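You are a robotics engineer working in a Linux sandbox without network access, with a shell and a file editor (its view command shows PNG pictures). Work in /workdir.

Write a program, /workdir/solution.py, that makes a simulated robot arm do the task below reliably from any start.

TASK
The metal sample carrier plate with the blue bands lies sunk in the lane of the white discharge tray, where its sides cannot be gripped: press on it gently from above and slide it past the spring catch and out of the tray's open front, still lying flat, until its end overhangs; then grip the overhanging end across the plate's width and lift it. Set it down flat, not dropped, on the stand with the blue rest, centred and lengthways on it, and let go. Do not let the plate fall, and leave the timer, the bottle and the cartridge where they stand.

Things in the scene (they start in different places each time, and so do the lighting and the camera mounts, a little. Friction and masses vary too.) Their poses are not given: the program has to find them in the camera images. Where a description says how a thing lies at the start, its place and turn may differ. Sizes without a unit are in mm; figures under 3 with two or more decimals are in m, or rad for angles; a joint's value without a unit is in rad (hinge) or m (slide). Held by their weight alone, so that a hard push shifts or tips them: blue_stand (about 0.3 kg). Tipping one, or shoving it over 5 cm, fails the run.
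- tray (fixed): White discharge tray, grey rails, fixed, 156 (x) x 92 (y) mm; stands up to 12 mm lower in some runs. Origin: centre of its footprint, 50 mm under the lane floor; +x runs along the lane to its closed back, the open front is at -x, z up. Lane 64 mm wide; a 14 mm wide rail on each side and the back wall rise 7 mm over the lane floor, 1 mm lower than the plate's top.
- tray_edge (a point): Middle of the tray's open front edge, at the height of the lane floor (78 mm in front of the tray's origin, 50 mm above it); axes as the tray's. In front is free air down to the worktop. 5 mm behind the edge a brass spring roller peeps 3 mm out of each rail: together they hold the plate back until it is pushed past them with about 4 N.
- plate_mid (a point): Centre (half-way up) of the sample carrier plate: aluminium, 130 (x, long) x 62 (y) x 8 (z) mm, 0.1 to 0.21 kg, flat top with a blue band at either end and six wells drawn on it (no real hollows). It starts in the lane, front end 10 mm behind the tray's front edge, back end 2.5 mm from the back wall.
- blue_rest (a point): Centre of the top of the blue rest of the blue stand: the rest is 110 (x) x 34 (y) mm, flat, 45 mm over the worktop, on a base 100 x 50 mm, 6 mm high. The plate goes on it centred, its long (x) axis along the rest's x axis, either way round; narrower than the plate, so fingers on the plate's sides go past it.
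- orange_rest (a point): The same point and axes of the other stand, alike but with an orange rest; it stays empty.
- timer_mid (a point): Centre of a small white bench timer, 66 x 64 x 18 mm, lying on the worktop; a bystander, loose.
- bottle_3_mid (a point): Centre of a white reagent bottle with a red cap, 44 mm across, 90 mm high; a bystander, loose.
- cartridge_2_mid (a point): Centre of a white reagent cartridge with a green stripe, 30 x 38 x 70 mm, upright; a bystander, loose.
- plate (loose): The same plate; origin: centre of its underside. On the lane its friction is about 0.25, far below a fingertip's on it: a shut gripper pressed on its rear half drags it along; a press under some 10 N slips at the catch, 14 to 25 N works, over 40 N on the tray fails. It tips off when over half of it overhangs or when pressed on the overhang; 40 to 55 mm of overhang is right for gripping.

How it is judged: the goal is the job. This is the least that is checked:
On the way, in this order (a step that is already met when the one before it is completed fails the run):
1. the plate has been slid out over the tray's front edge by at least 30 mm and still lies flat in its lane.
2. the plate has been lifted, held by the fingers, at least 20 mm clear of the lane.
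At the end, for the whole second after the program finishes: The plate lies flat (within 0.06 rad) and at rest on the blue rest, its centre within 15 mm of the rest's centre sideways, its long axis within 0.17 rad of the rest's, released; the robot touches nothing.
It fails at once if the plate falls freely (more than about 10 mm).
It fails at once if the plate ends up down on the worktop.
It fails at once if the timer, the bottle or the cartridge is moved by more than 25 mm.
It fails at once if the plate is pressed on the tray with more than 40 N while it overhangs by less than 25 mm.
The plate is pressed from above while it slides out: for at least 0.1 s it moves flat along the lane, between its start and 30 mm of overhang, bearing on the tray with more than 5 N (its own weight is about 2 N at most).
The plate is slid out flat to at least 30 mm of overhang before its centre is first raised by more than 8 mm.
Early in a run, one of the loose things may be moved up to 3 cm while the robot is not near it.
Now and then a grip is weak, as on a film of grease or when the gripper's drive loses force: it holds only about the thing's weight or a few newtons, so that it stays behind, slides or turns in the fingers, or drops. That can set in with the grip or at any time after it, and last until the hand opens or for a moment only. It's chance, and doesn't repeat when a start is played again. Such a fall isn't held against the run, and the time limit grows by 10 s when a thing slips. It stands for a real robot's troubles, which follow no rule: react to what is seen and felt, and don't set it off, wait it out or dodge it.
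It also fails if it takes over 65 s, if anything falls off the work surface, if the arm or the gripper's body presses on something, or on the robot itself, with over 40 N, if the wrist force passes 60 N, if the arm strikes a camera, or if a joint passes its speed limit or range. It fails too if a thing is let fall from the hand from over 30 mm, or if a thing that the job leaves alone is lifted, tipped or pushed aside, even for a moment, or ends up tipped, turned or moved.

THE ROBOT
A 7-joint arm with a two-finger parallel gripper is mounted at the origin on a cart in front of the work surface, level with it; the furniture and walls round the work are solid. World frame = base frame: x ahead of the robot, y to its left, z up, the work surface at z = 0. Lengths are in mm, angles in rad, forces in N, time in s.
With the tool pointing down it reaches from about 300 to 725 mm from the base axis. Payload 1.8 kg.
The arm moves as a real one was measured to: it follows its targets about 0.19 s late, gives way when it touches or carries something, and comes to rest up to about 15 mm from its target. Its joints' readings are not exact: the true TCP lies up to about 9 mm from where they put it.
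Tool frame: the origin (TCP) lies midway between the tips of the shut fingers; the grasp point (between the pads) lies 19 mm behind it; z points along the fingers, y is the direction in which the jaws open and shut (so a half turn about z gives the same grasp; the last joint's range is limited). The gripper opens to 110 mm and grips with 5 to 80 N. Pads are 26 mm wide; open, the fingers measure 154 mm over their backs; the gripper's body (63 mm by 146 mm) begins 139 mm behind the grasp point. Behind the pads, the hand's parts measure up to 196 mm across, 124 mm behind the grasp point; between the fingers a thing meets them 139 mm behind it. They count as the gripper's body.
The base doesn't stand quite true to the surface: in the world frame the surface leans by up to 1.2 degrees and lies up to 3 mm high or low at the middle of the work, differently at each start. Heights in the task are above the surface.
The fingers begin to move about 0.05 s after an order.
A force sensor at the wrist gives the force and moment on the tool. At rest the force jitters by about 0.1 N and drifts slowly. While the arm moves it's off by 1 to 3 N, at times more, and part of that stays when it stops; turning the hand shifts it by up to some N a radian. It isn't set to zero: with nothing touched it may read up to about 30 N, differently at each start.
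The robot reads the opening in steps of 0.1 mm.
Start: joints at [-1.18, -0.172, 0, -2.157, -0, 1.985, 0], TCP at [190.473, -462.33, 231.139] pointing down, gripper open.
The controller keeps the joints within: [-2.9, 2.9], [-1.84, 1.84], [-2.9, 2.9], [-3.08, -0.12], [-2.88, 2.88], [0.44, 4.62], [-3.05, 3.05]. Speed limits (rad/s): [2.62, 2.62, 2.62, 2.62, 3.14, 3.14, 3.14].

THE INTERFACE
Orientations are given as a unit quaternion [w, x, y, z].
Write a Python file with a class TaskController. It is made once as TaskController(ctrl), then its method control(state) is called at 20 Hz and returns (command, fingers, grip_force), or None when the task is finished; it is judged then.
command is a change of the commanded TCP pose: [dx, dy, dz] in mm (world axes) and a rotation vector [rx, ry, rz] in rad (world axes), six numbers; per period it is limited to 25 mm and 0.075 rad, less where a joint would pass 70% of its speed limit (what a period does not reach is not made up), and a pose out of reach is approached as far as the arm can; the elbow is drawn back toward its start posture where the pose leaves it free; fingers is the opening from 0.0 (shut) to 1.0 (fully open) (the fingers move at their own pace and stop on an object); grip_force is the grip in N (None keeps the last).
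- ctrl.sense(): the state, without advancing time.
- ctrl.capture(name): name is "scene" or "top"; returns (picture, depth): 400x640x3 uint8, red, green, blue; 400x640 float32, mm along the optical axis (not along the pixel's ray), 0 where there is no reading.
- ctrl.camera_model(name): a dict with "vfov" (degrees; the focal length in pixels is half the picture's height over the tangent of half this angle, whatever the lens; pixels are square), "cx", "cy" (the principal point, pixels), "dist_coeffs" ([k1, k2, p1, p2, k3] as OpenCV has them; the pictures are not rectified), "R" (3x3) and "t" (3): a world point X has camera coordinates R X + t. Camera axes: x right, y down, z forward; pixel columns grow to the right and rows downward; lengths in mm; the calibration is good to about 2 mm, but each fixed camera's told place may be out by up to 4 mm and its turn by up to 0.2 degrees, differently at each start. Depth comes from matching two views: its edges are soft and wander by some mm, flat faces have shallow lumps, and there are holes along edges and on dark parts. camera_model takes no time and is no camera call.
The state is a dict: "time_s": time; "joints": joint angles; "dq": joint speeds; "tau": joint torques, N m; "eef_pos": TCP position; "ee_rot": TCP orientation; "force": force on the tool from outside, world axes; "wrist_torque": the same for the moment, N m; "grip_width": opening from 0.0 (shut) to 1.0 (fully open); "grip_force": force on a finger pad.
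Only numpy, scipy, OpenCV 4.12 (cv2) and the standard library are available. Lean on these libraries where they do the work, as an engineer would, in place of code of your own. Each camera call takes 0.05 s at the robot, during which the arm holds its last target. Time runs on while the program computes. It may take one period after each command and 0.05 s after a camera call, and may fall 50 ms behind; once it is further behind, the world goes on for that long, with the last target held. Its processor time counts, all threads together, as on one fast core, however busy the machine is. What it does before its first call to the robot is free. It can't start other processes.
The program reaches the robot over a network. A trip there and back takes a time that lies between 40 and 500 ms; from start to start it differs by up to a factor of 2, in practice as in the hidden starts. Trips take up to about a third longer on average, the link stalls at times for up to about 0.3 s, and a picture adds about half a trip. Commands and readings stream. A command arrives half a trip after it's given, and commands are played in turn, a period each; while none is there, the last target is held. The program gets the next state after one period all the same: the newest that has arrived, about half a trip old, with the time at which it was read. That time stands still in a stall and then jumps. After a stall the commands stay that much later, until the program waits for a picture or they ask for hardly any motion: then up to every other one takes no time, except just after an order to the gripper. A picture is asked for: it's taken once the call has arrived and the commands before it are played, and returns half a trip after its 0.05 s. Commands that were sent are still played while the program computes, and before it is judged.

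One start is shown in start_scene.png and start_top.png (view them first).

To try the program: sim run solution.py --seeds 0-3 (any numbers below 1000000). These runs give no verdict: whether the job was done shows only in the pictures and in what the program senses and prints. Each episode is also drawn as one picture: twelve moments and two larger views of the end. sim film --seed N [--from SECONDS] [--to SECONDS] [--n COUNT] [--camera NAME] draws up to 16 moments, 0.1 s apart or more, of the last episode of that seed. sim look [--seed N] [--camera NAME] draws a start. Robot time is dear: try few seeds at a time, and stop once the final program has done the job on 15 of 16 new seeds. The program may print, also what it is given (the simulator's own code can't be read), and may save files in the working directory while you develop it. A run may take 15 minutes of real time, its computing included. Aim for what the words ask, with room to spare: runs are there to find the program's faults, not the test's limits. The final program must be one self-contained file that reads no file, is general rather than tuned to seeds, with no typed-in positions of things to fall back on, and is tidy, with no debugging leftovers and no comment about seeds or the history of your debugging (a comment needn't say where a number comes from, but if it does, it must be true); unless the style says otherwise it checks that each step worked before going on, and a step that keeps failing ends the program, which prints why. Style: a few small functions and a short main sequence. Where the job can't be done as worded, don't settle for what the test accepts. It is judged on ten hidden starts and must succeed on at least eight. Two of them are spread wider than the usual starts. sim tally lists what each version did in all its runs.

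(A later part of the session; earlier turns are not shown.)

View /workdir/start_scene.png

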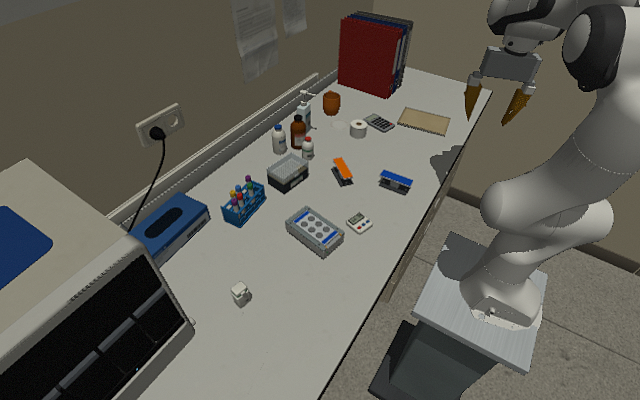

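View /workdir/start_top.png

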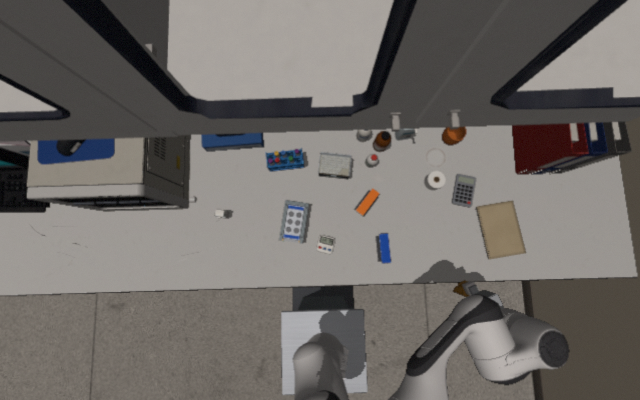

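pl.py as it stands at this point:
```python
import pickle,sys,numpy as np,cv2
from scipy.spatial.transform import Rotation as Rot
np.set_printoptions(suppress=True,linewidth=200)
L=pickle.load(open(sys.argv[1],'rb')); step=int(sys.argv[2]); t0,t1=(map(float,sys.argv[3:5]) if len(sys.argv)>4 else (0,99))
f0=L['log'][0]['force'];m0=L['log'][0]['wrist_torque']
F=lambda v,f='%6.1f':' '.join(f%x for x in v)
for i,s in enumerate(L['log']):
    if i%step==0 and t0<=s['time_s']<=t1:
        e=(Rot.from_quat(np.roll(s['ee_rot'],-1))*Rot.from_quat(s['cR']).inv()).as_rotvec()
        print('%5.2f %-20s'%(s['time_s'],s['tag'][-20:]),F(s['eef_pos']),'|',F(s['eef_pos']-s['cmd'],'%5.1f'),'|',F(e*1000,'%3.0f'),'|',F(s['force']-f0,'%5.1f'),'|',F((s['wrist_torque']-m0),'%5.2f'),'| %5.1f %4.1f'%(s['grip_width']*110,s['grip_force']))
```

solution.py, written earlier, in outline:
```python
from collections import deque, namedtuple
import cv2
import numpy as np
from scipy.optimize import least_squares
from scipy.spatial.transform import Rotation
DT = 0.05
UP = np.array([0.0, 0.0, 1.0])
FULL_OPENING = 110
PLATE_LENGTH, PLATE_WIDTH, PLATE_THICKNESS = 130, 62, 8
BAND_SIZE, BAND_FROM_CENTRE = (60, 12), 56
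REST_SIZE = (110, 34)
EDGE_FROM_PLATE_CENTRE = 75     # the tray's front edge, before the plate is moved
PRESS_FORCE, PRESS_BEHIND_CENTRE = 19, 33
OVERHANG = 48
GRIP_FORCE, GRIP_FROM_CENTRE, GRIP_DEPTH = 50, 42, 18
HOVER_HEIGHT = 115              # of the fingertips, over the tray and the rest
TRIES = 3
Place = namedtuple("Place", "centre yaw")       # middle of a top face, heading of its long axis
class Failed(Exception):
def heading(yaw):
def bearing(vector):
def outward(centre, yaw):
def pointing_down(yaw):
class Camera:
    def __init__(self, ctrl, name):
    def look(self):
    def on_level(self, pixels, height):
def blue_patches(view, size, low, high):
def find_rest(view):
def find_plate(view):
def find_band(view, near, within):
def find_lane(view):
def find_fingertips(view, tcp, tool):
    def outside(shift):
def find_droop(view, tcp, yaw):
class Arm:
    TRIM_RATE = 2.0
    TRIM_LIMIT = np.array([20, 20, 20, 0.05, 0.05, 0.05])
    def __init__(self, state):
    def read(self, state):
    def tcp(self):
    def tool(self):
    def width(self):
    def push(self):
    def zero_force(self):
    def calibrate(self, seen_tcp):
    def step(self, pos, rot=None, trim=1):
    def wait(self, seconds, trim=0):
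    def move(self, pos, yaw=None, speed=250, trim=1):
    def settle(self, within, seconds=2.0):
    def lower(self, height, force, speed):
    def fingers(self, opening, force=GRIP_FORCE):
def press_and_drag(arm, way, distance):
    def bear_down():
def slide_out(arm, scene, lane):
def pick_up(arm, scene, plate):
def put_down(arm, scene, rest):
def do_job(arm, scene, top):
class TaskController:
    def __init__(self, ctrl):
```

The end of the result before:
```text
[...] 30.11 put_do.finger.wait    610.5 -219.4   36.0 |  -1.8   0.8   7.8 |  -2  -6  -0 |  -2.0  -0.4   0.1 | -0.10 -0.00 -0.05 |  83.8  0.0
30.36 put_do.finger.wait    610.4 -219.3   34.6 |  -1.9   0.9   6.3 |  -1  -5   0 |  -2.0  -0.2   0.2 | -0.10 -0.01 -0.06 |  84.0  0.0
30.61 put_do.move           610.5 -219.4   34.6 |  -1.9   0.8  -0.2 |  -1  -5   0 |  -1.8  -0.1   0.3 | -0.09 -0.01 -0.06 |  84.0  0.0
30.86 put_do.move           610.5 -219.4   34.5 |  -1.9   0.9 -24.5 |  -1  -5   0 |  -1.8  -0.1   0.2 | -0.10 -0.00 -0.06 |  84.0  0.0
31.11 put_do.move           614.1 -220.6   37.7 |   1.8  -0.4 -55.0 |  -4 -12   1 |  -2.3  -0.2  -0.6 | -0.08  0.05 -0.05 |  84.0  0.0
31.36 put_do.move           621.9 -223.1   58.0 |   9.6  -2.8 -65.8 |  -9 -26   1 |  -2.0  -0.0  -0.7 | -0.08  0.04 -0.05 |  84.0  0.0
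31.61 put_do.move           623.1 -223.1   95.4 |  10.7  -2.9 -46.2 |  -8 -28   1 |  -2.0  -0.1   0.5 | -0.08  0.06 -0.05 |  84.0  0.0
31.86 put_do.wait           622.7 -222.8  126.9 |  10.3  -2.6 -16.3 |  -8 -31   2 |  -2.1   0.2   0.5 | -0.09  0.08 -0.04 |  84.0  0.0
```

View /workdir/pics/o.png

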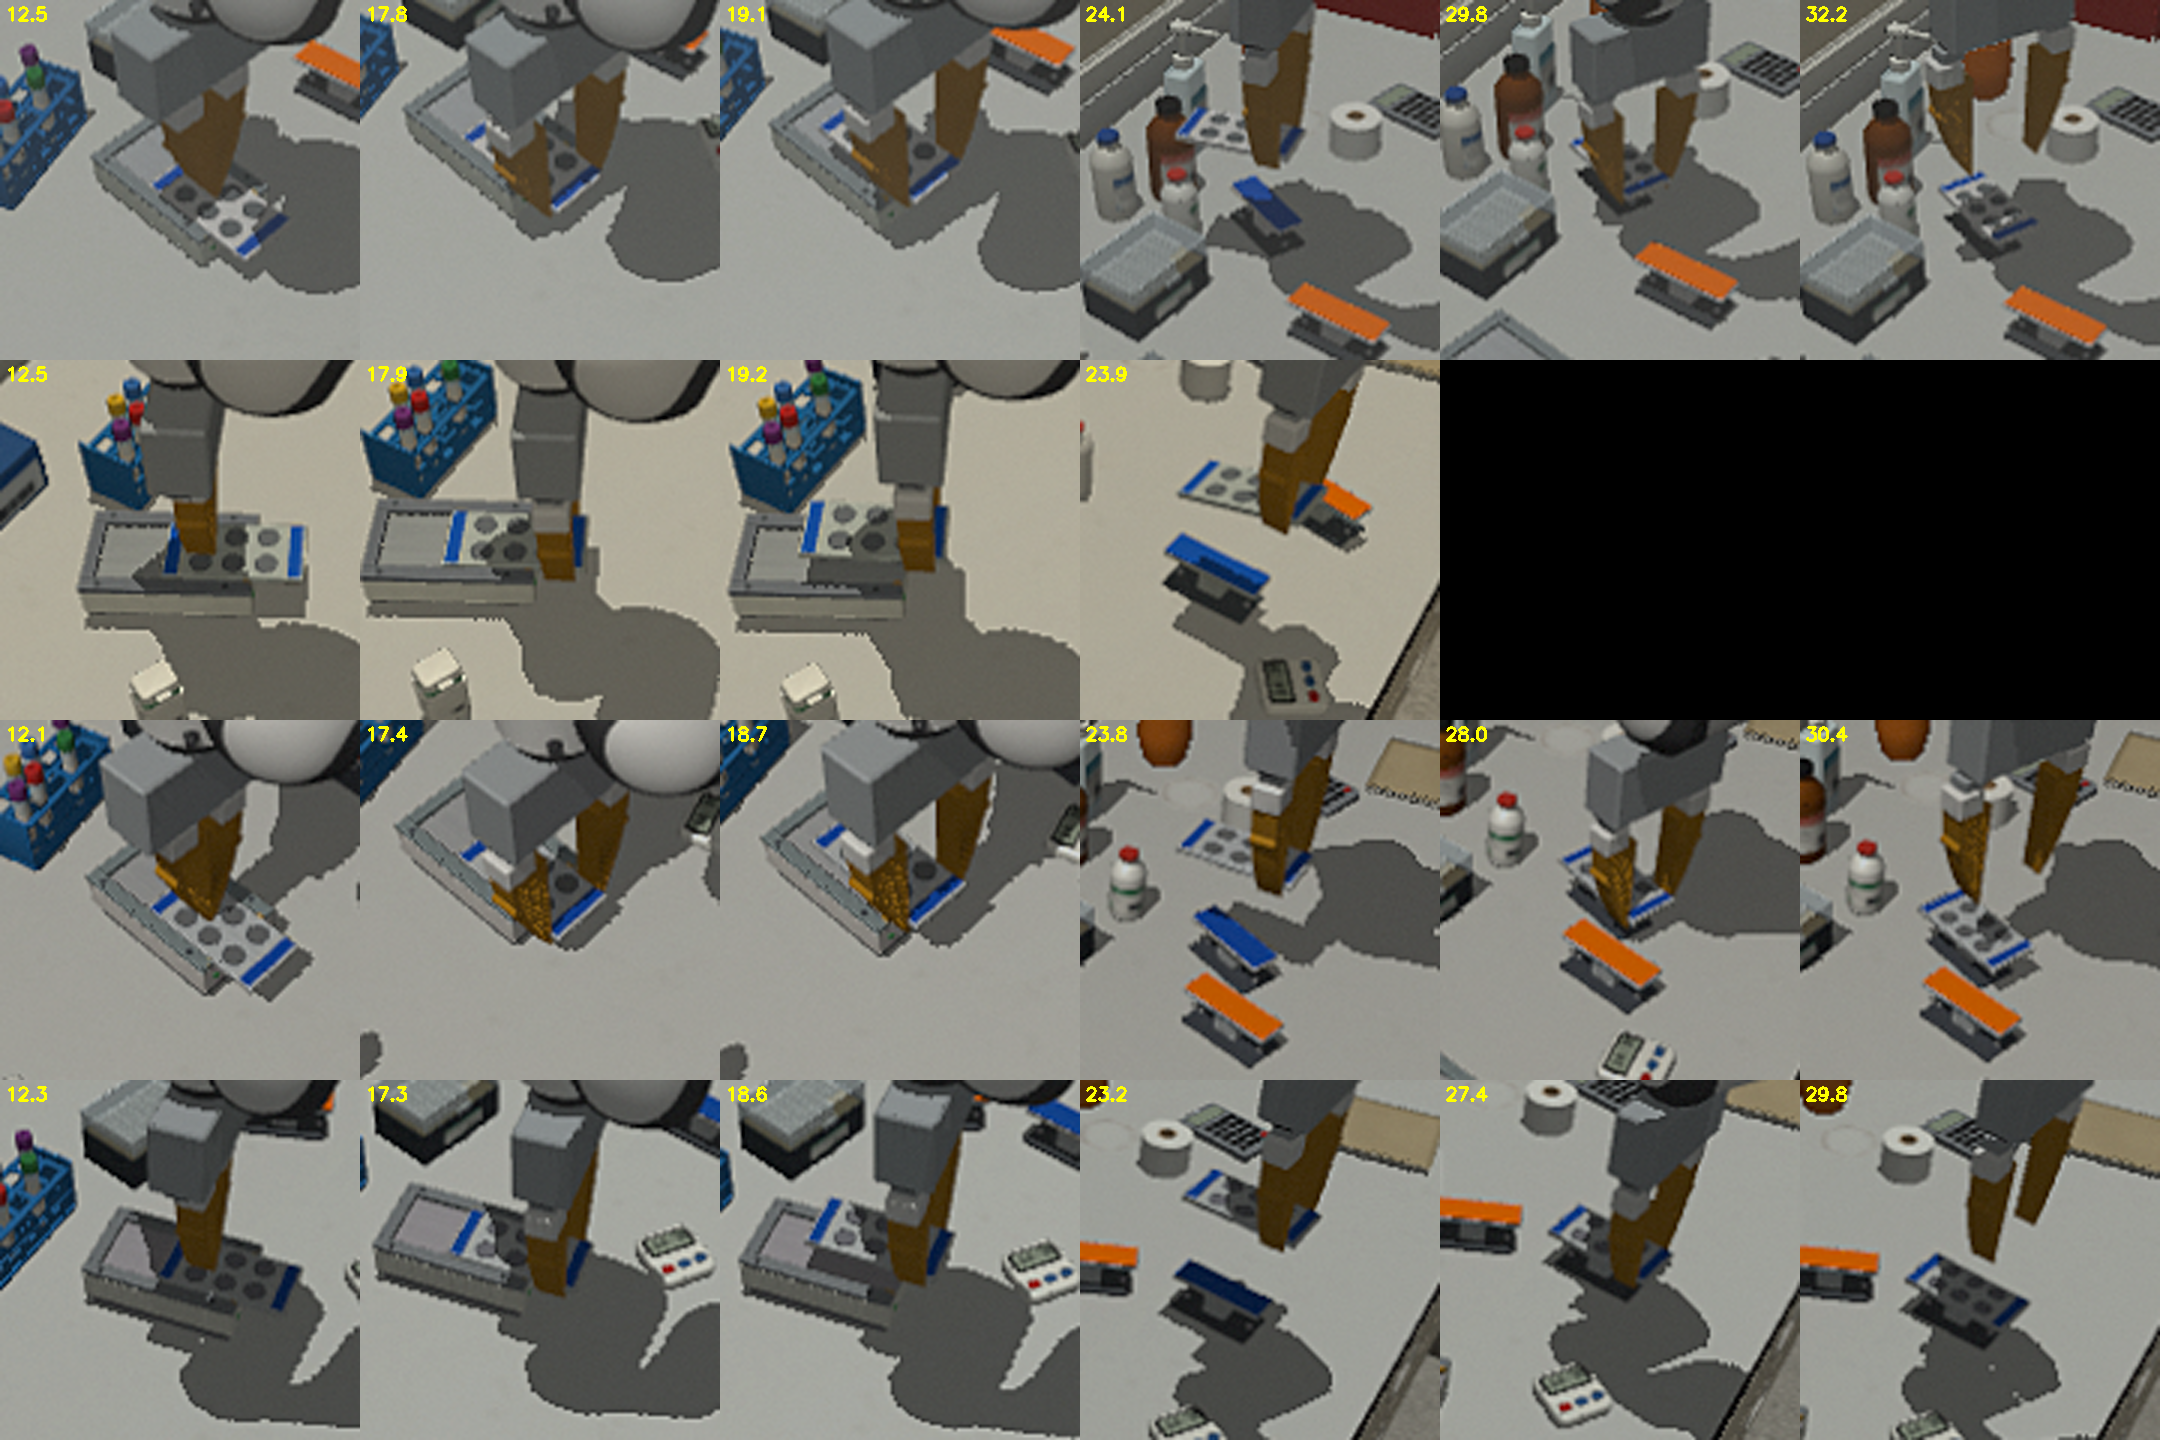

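```bash
cd /workdir; cat > t2.py <<'E'
import pickle,sys,numpy as np,cv2
import solution as S
np.set_printoptions(precision=1,suppress=True,linewidth=200)
class C:
    def __init__(s,m,p): s.m,s.p=m,p
    def camera_model(s,n): return s.m[n]
    def capture(s,n): return s.p
def view(L,k):
    n,st,p=L['pics'][k]; return S.Camera(C(L['m'],p),n).look(),st
if __name__=='__main__':
  for f in ['log/r157_608.pkl','log/r185_636.pkl','log/r149_604.pkl','log/r145_622.pkl']:
    L=pickle.load(open(f,'rb'))
    for k in (5,6,8):
        if k>=len(L['pics']): continue
        v,st=view(L,k); print(f,k,v.name,st['tcp'])
        if k==5: print(S.find_rest(v)); continue
        n,lab=cv2.connectedComponents((v.blueness>.2).astype(np.uint8))
        for i in range(1,n):
            s=lab==i; h=v.points[s][:,2]
            if s.sum()<10 or np.isnan(h).all(): continue
            z=np.nanmedian(h); P=v.on_level(s,z)
            if np.linalg.norm(P.mean(0)-st['tcp'])>170: continue
            print('  ',s.sum(),np.isnan(h).sum(),np.nanpercentile(h,[5,25,50,75,95]),P.mean(0),np.sqrt(12*np.linalg.eigvalsh(np.cov(P[:,:2].T))))
  L=pickle.load(open('log/r157_608.pkl','rb'));v,_=view(L,1)
  P=v.points.reshape(-1,3);P=P[np.isfinite(P[:,0])]
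  ys=np.arange(-500,560,40);print('   ',' '.join('%4d'%y for y in ys))
  for x in range(880,240,-30):
    print(x,' '.join('%4d'%max(P[(abs(P[:,0]-x)<15)&(abs(P[:,1]-y)<20),2],default=-1) for y in ys))
E
python3 t2.py
```

```text
log/r157_608.pkl 5 top [470.5 126.4  66.3]
Place(centre=array([ 653.9, -241. ,   40.9]), yaw=np.float64(-0.504852752712926))
log/r157_608.pkl 6 scene [ 606.4 -200.2  157.8]
   32 3 [145.3 167.1 172.  174.2 176. ] [ 706.1 -182.7  172. ] [11.3 57.2]
   26 1 [170.9 172.5 174.2 175.4 184.2] [ 592.8 -198.7  174.2] [10.6 46.6]
   159 4 [28.5 41.4 43.3 45.2 47.4] [ 645.7 -239.9   43.3] [ 32.  107.4]
log/r157_608.pkl 8 scene [ 615.2 -222.6  135.3]
   26 4 [25.6 35.9 44.6 49.1 73.6] [ 691.6 -266.9   44.6] [ 9.8 62. ]
   28 0 [47.5 51.2 52.6 53.8 55. ] [ 587.1 -208.3   52.6] [10. 54.]
log/r185_636.pkl 5 top [542.6 192.5  59.8]
Place(centre=array([444.7, -99.4,  40.6]), yaw=np.float64(-0.08265923921598008))
log/r185_636.pkl 6 scene [383.2 -93.2 158.3]
   48 2 [129.  147.5 153.9 155.3 156.9] [479.8 -91.9 153.9] [11.2 59.3]
   45 1 [175.2 177.3 178.7 179.4 180.8] [371.  -91.3 178.7] [10.7 53.4]
   264 0 [34.  41.1 43.2 44.8 46.4] [ 449.1 -102.3   43.2] [ 34.8 108.8]
log/r149_604.pkl 5 top [449.9 195.7  70.1]
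Place(centre=array([ 520.6, -191.3,   41. ]), yaw=np.float64(-0.38495003502972935))
log/r149_604.pkl 6 scene [ 465.2 -183.1  148.6]
   36 6 [141.9 157.4 165.  167.  167.9] [ 564.5 -176.1  165. ] [11.2 57.8]
   37 1 [161.6 162.9 163.9 165.8 171.9] [ 452.3 -181.5  163.9] [11.  53.5]
   214 2 [21.9 31.9 35.6 37.3 39.3] [ 515.7 -187.1   35.6] [ 34.5 107.9]
log/r149_604.pkl 8 scene [ 481.7 -175.7  131.9]
   37 2 [30.3 40.  43.  44.6 69.4] [ 566.  -207.4   43. ] [12.6 57.5]
   44 1 [38.  42.6 43.8 44.6 46.5] [ 460.6 -165.7   43.8] [11.9 60.5]
log/r145_622.pkl 5 top [468.3  71.5  71.1]
Place(centre=array([ 443. , -227.3,   38.7]), yaw=np.float64(-0.08905639596103722))
log/r145_622.pkl 6 scene [ 381.2 -213.5  153.7]
   41 9 [148.2 162.1 170.6 172.7 174.4] [ 481.5 -216.6  170.6] [11.8 61.4]
   41 2 [168.  169.5 170.2 171.  172.4] [ 368.5 -209.2  170.2] [11.2 55.6]
   196 8 [29.6 37.3 40.  41.6 43.5] [ 444.1 -223.2   40. ] [ 31.8 110.3]
log/r145_622.pkl 8 scene [ 407.8 -223.4  136.3]
   35 0 [37.8 45.6 48.8 50.7 51.7] [ 497.  -228.7   48.8] [11.4 60.1]
   42 4 [37.5 44.  45.4 46.4 49. ] [ 386.5 -217.3   45.4] [12.7 58.2]
    -500 -460 -420 -380 -340 -300 -260 -220 -180 -140 -100  -60  -20   20   60  100  140  180  220  260  300  340  380  420  460  500  540
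880   10   -1    5   -1   21   22   20   20   -1    8   21   18   18   17   10    5   20   28   26   -1   -1   -1   -1   -1   41   32   -1
850   77   22   41   45   85   96   47   92   81   20   26   41    8   25   37   29   50   11   88   92   88   95   93  111   88   99   14
820   95    1   39  169  171  114  134  188  826  807  807  808  808  809  809  809  810  811  811  828   77   79   76   81  188  174   11
790   73  273    7  168  201   96  274  230  823  821  807  808  808  809  809  810  810  811  811  868   76   77   75   72   69  259    6
760  838    3    3    3    0    2  341   87   85  850  807  807  808  809  809  811  810  811  812  907   13   12  368  362   15  355   15
730  833  845    1    6    2  425    7   57   91  852  808  808  808  809  809  809  810  811  931  915   16   14  447  398  360  435  827
700  802  845  845  526    5    3   45   42    5  851  820  808  807  809  809  809  810  811  958   10   13  548  451  519   12  854  837
670  807  806  889  873  598    3   45   46  601  555  939  812  813  812  813  816  816 1000  961   12  616   10  537   12  856  835  815
640  852  862  862  906  947  696  703  705  706  706 1046  867  867  867  868  870  869 1052  727  732  708  706  969  869  869  865  851
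610  837  877  878  879  955 1061 1087 1089 1088 1088 1096  887  881  883  884  884  895 1097 1088 1086 1087 1057  997  882  882  881  845
580    3  877  877  877  876 1068 1082  848    2  846 1103  886  881  881  881  882  888 1103    9    9   11   12    9    9   10  392  397
550    2    0    2    5    6    4    7    6    6   43   49   11    6    5   50   58   57   19   11    9   13   14   12   79   67  393  394
520    2    2    2    1    2    8    6    3    5   48   50    7    7    7   47   56   58   46   13   10    8   13   14   80   78   11   16
490    4    2    3    4    3    6    6    4    6   40   48    4    7    7   47   53   47   37   11   13   12   12    8   13   16   12   14
460    6    6    2    2    6    1    5    3    3   39   48    4    6    9    7   12    8   10   10   10   12   14   12   15   11   14   13
430    1    2    5    5    1    4    6    6    5   18   45    6   10   10    7    9    9    9    8    9   14   12   11   15   12   16   13
400    0    4    3   10    5    5    4    6    4    6   11    6   22    8    8    9    9   11   12    8   13   10   10   10   12   13   15
370    3    2    3    3    4    2    6    2    8    7   10   24   25   21    9   11    9   10   11   12   11   14   11   13   11   14   16
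340    4    4    5    5    3    4    5    4    6    6    7   22   24   14    6    9   10   10   13   12   11    9   13   15   14   16   18
310    2    4    4    5    5    4    4    8    5    4    7    7   16    8    6    8   11   10   13   10    9   13   10   14   13   16   13
280  160  434  421  622  623  596    6    4    7    8    5    8    7   11    6    8   13   10   10   12    9   11   11   16   15   15   12
250   59  506  581  629  631  634  623    4    3    6    3    7    4    6    7    7    9   12   11    9   10   11   10   13   14   13   14
```

```bash
cd /workdir; python3 pl.py log/r185_636.pkl 2 17 24; sim film --seed 1 --from 19.5 --to 24 --n 16 --camera scene; sim tally
```

```text
17.07 pick_u.finger.wait    535.9  188.1   33.4 |   1.6   0.3   2.5 |  -1   4   0 |   0.0   2.9  -0.3 | -0.08  0.08 -0.14 |  92.0  0.0
17.17 pick_u.finger.wait    536.2  188.2   32.1 |   2.0   0.4   1.2 |  -1   3   0 |   0.2   2.9   0.0 | -0.07  0.08 -0.13 |  92.0  0.0
17.27 pick_u.finger.wait    536.5  188.3   31.5 |   2.3   0.5   0.6 |  -1   3   0 |   0.3   3.0  -0.1 | -0.08  0.08 -0.14 |  69.3  0.0
17.37 pick_u.finger.wait    536.5  188.4   31.3 |   2.3   0.6   0.5 |  -0   3  -0 |   0.3   2.5   0.8 | -0.24  0.11 -0.14 |  58.8 50.0
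17.47 pick_u.finger.wait    536.5  188.4   31.3 |   2.3   0.6   0.5 |  -0   3  -0 |  -0.0   2.7   0.9 | -0.21  0.17 -0.14 |  58.8 50.0
17.57 pick_u.finger.wait    536.5  188.4   31.3 |   2.3   0.6   0.5 |  -0   3  -0 |  -0.0   2.7   1.1 | -0.21  0.18 -0.13 |  58.8 50.0
17.67 pick_u.finger.wait    536.5  188.4   31.3 |   2.3   0.6   0.5 |  -0   3  -0 |  -0.1   2.8   0.9 | -0.20  0.20 -0.14 |  58.8 50.0
17.77 pick_u.move           536.5  188.4   31.4 |   2.3   0.6   0.1 |  -0   3  -0 |  -0.2   2.6   1.0 | -0.19  0.18 -0.13 |  58.8 50.0
18.01 pick_u.move           536.5  188.4   31.3 |   2.3   0.6  -2.5 |  -0   3  -0 |  -0.0   2.9   1.0 | -0.18  0.18 -0.14 |  58.8 50.0
18.11 pick_u.move           536.5  188.4   31.3 |   2.3   0.6  -7.6 |  -0   3  -0 |   0.0   2.9   1.0 | -0.19  0.19 -0.14 |  58.8 50.0
18.21 pick_u.move           536.5  188.4   31.3 |   2.3   0.6 -14.3 |  -0   3  -0 |  -0.2   2.9   0.7 | -0.19  0.18 -0.13 |  58.8 50.0
18.31 pick_u.move           536.6  188.4   31.4 |   2.3   0.6 -22.0 |  -0   3  -0 |  -0.1   2.6  -0.9 | -0.20  0.21 -0.14 |  58.8 50.0
18.41 pick_u.move           536.9  188.5   31.9 |   2.6   0.7 -29.1 |   0   2  -0 |   0.0   2.5  -2.2 | -0.20  0.24 -0.14 |  58.8 50.0
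18.51 pick_u.move           538.3  189.0   34.4 |   4.1   1.2 -33.4 |   2  -3  -0 |  -0.5   3.0  -2.9 | -0.13  0.34 -0.11 |  58.8 50.0
18.61 pick_u.move           540.1  189.8   39.2 |   5.8   1.9 -33.7 |   4  -8   0 |   0.0   3.4  -2.9 | -0.16  0.23 -0.17 |  58.8 50.0
18.71 pick_u.move           541.8  190.3   46.5 |   7.6   2.5 -29.0 |   5 -12   0 |   0.3   2.4  -2.4 | -0.13  0.19 -0.14 |  58.8 50.0
18.81 pick_u.wait           543.0  190.8   54.6 |   8.7   2.9 -21.2 |   6 -15   0 |   0.4   3.0  -1.8 | -0.13  0.19 -0.14 |  58.8 50.0
18.91 pick_u.wait           543.5  190.9   61.3 |   9.3   3.1 -14.6 |   7 -17   0 |   0.5   2.6  -1.7 | -0.15  0.20 -0.14 |  58.8 50.0
19.01 pick_u.wait           543.7  191.0   65.2 |   9.4   3.1 -10.7 |   8 -19   0 |   0.1   2.7  -1.5 | -0.16  0.22 -0.15 |  58.8 50.0
19.11 put_do.move           543.6  191.0   66.2 |   9.4   3.1 -10.2 |   8 -20   0 |   0.0   2.6  -1.8 | -0.16  0.22 -0.14 |  58.8 50.0
19.46 put_do.move           543.3  190.8   66.1 |   9.1   3.0 -15.0 |   7 -19   0 |   0.4   2.8  -2.1 | -0.16  0.21 -0.14 |  58.8 50.0
19.56 put_do.move           543.0  190.8   66.1 |   8.8   2.9 -24.0 |   7 -18   0 |   0.5   2.8  -2.2 | -0.15  0.18 -0.13 |  58.8 50.0
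19.66 put_do.move           541.6  190.3   66.5 |   7.4   2.4 -35.7 |   6 -14   0 |  -0.2   2.8  -2.6 | -0.16  0.21 -0.14 |  58.8 50.0
19.76 put_do.move           539.7  189.6   70.3 |   5.5   1.8 -46.0 |   3  -7   0 |   0.4   2.7  -3.0 | -0.18  0.23 -0.15 |  58.8 50.0
19.86 put_do.move           539.0  189.4   78.9 |   4.7   1.5 -51.8 |   2  -3   0 |   0.2   2.7  -3.1 | -0.16  0.21 -0.14 |  58.8 50.0
19.96 put_do.move           539.3  189.5   91.4 |   5.1   1.7 -52.5 |   2  -2   0 |   0.2   3.2  -2.4 | -0.14  0.17 -0.14 |  58.8 50.0
20.06 put_do.move           539.8  189.7  106.4 |   5.5   1.8 -48.2 |   2  -3   0 |  -0.8   3.3  -2.0 | -0.15  0.16 -0.14 |  58.8 50.0
20.16 put_do.move           540.0  189.8  122.1 |   5.8   1.9 -39.4 |   2  -4   0 |  -0.1   3.4  -1.3 | -0.15  0.17 -0.14 |  58.8 50.0
20.26 put_do.move           540.2  189.8  136.6 |   6.0   2.0 -27.2 |   3  -6   0 |   0.6   3.4  -1.6 | -0.14  0.17 -0.15 |  58.8 50.0
20.36 put_do.move           540.2  189.9  148.4 |   7.4   4.7 -15.5 |   4  -8   6 |  -0.1   3.1  -1.2 | -0.16  0.18 -0.13 |  58.8 50.0
20.46 put_do.move           540.3  189.9  155.9 |  11.7  12.7  -8.0 |   4 -10  23 |   0.7   2.9  -1.5 | -0.14  0.17 -0.15 |  58.8 50.0
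20.56 put_do.move           539.7  189.5  158.9 |  18.0  25.3  -5.0 |   4 -10  51 |   0.1   3.0  -1.7 | -0.09  0.18 -0.14 |  58.8 50.0
20.66 put_do.move           538.4  187.1  159.6 |  26.0  40.3  -4.3 |   3  -6  85 |   0.1   3.5  -1.9 | -0.01  0.17 -0.14 |  58.8 50.0
20.76 put_do.move           536.8  180.2  159.5 |  35.7  54.7  -4.4 |   1  -3 120 |   0.6   4.1  -2.0 |  0.06  0.08 -0.14 |  58.8 50.0
20.86 put_do.move           532.4  167.0  158.7 |  44.0  65.7  -5.2 |  -1   2 150 |   0.8   3.7  -2.2 |  0.05  0.05 -0.13 |  58.8 50.0
20.96 put_do.move           524.4  148.1  158.1 |  50.0  73.0  -5.8 |  -2  10 171 |   0.7   3.7  -2.7 |  0.00  0.04 -0.14 |  58.8 50.0
21.06 put_do.move           513.5  125.1  158.2 |  53.7  77.4  -5.7 |  -1  18 184 |   0.6   3.2  -2.1 | -0.04  0.03 -0.14 |  58.8 50.0
21.16 put_do.move           500.4   99.7  159.0 |  55.0  79.3  -4.9 |   2  24 190 |   1.3   3.6  -2.6 | -0.07  0.03 -0.14 |  58.8 50.0
21.26 put_do.move           485.6   73.1  160.0 |  54.1  79.0  -3.9 |   9  29 188 |   0.6   3.3  -2.5 | -0.13  0.04 -0.13 |  58.8 50.0
21.36 put_do.move           470.0   46.0  160.8 |  51.4  76.1  -3.0 |  17  31 180 |   0.8   2.4  -2.3 | -0.14  0.07 -0.13 |  58.8 50.0
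21.46 put_do.move           454.4   18.2  161.4 |  47.1  69.5  -2.5 |  20  31 167 |   0.4   2.3  -1.5 | -0.19  0.08 -0.13 |  58.8 50.0
21.56 put_do.move           439.4   -8.4  161.7 |  41.3  60.3  -2.2 |  22  30 148 |   0.1   1.2  -2.1 | -0.23  0.11 -0.14 |  58.8 50.0
21.66 put_do.move           425.5  -32.5  161.8 |  34.3  49.1  -2.1 |  24  28 125 |   0.6   1.9  -1.5 | -0.27  0.13 -0.13 |  58.8 50.0
21.76 put_do.move           413.3  -53.1  161.8 |  26.4  36.5  -2.0 |  25  25  97 |   0.5   1.2  -1.7 | -0.29  0.16 -0.13 |  58.8 50.0
21.86 put_do.move           403.3  -69.4  161.9 |  17.8  22.9  -2.0 |  26  22  67 |   0.1   0.9  -1.3 | -0.30  0.18 -0.13 |  58.8 50.0
21.96 put_do.settle         395.9  -81.0  162.0 |  10.4  11.3  -1.9 |  26  19  40 |   0.2   1.1  -2.3 | -0.31  0.20 -0.14 |  58.8 50.0
22.06 put_do.settle         391.3  -87.5  162.2 |   5.7   4.9  -1.7 |  27  17  23 |   0.5   1.0  -2.1 | -0.28  0.20 -0.13 |  58.8 50.0
22.16 put_do.settle         389.1  -89.7  162.3 |   3.6   2.7  -1.6 |  28  16  16 |   0.7   1.6  -2.1 | -0.22  0.15 -0.13 |  58.8 50.0
22.26 put_do.settle         387.9  -89.8  162.3 |   2.4   2.6  -1.6 |  27  16  13 |   1.2   2.0  -2.0 | -0.17  0.12 -0.14 |  58.8 50.0
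22.36 put_do.settle         387.0  -89.2  162.4 |   1.5   3.2  -1.5 |  24  16  10 |   0.9   2.0  -1.9 | -0.13  0.11 -0.14 |  58.8 50.0
22.46 put_do.settle         386.0  -88.8  162.7 |   0.5   3.5  -1.2 |  21  15   8 |   1.1   1.9  -2.1 | -0.12  0.12 -0.13 |  58.8 50.0
22.56 put_do.settle         385.0  -88.9  163.0 |  -0.5   3.4  -0.8 |  18  14   6 |   1.2   1.9  -1.8 | -0.11  0.12 -0.12 |  58.8 50.0
22.66 put_do.settle         384.0  -89.4  163.6 |  -1.5   2.9  -0.3 |  15  13   4 |   0.9   2.0  -1.8 | -0.11  0.14 -0.13 |  58.8 50.0
22.76 put_do.settle         383.4  -90.1  164.5 |  -2.1   2.2   0.6 |  13  11   2 |  -0.1   1.9  -2.9 | -0.08  0.64 -0.11 |  55.9 50.1
22.86 put_do.settle         382.2  -90.6  164.5 |  -3.3   1.7   0.6 |  10  11   0 |   1.1   2.2  -1.7 | -0.10  0.14 -0.13 |  55.4 50.0
22.96 put_do.settle         381.6  -91.1  164.8 |  -4.0   1.2   0.9 |   8  11  -1 |   0.9   2.2  -1.7 | -0.10  0.12 -0.13 |  55.4 50.0
23.06 put_do.settle         381.2  -91.5  165.0 |  -4.3   0.8   1.1 |   5  10  -1 |   0.6   2.3  -2.0 | -0.07  0.15 -0.12 |  55.4 50.0
23.16 put_do.settle         381.5  -91.9  165.0 |  -4.0   0.4   1.2 |   2   9  -1 |   0.9   1.9  -1.9 | -0.07  0.15 -0.13 |  55.4 50.0
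23.26 put_do.settle         382.1  -92.4  164.9 |  -3.4  -0.1   1.1 |  -0   6  -1 |   1.1   2.1  -2.1 | -0.07  0.15 -0.13 |  55.4 50.0
23.36 put_do.settle         382.8  -92.9  164.8 |  -2.8  -0.6   0.9 |  -3   4  -1 |   0.7   2.2  -1.9 | -0.06  0.15 -0.12 |  55.4 50.0
23.46 put_do.settle         383.3  -93.3  164.7 |  -2.2  -1.0   0.8 |  -5   2  -1 |   0.7   2.2  -2.0 | -0.04  0.16 -0.13 |  55.4 50.0
23.56 put_do.settle         383.7  -93.7  164.7 |  -1.8  -1.4   0.8 |  -7   1  -1 |   0.7   2.2  -2.0 | -0.04  0.16 -0.12 |  55.4 50.0
23.66 put_do.settle         384.0  -94.1  164.7 |  -1.5  -1.8   0.8 |  -9  -0  -2 |   0.8   1.8  -2.0 | -0.03  0.16 -0.13 |  55.4 50.0
23.76 put_do.settle         384.2  -94.5  164.7 |  -1.4  -2.2   0.8 | -10  -1  -2 |   0.8   2.1  -1.8 | -0.03  0.17 -0.13 |  55.4 50.0
picture: /workdir/pics/part_0_1.png
version 1, probe.py: 12 runs, on seeds 0-11; peak wrist force 0 N, highest fall 0 mm, largest shift of a thing to be left alone 0 mm
version 2, ex1.py: 1 runs, on seeds 0; peak wrist force 18 N, highest fall 0 mm, largest shift of a thing to be left alone 0 mm
version 3, dev.py: 4 runs, on seeds 0-3; peak wrist force 20 N, highest fall 0 mm, largest shift of a thing to be left alone 0 mm
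The program as it stands hasn't run.
```

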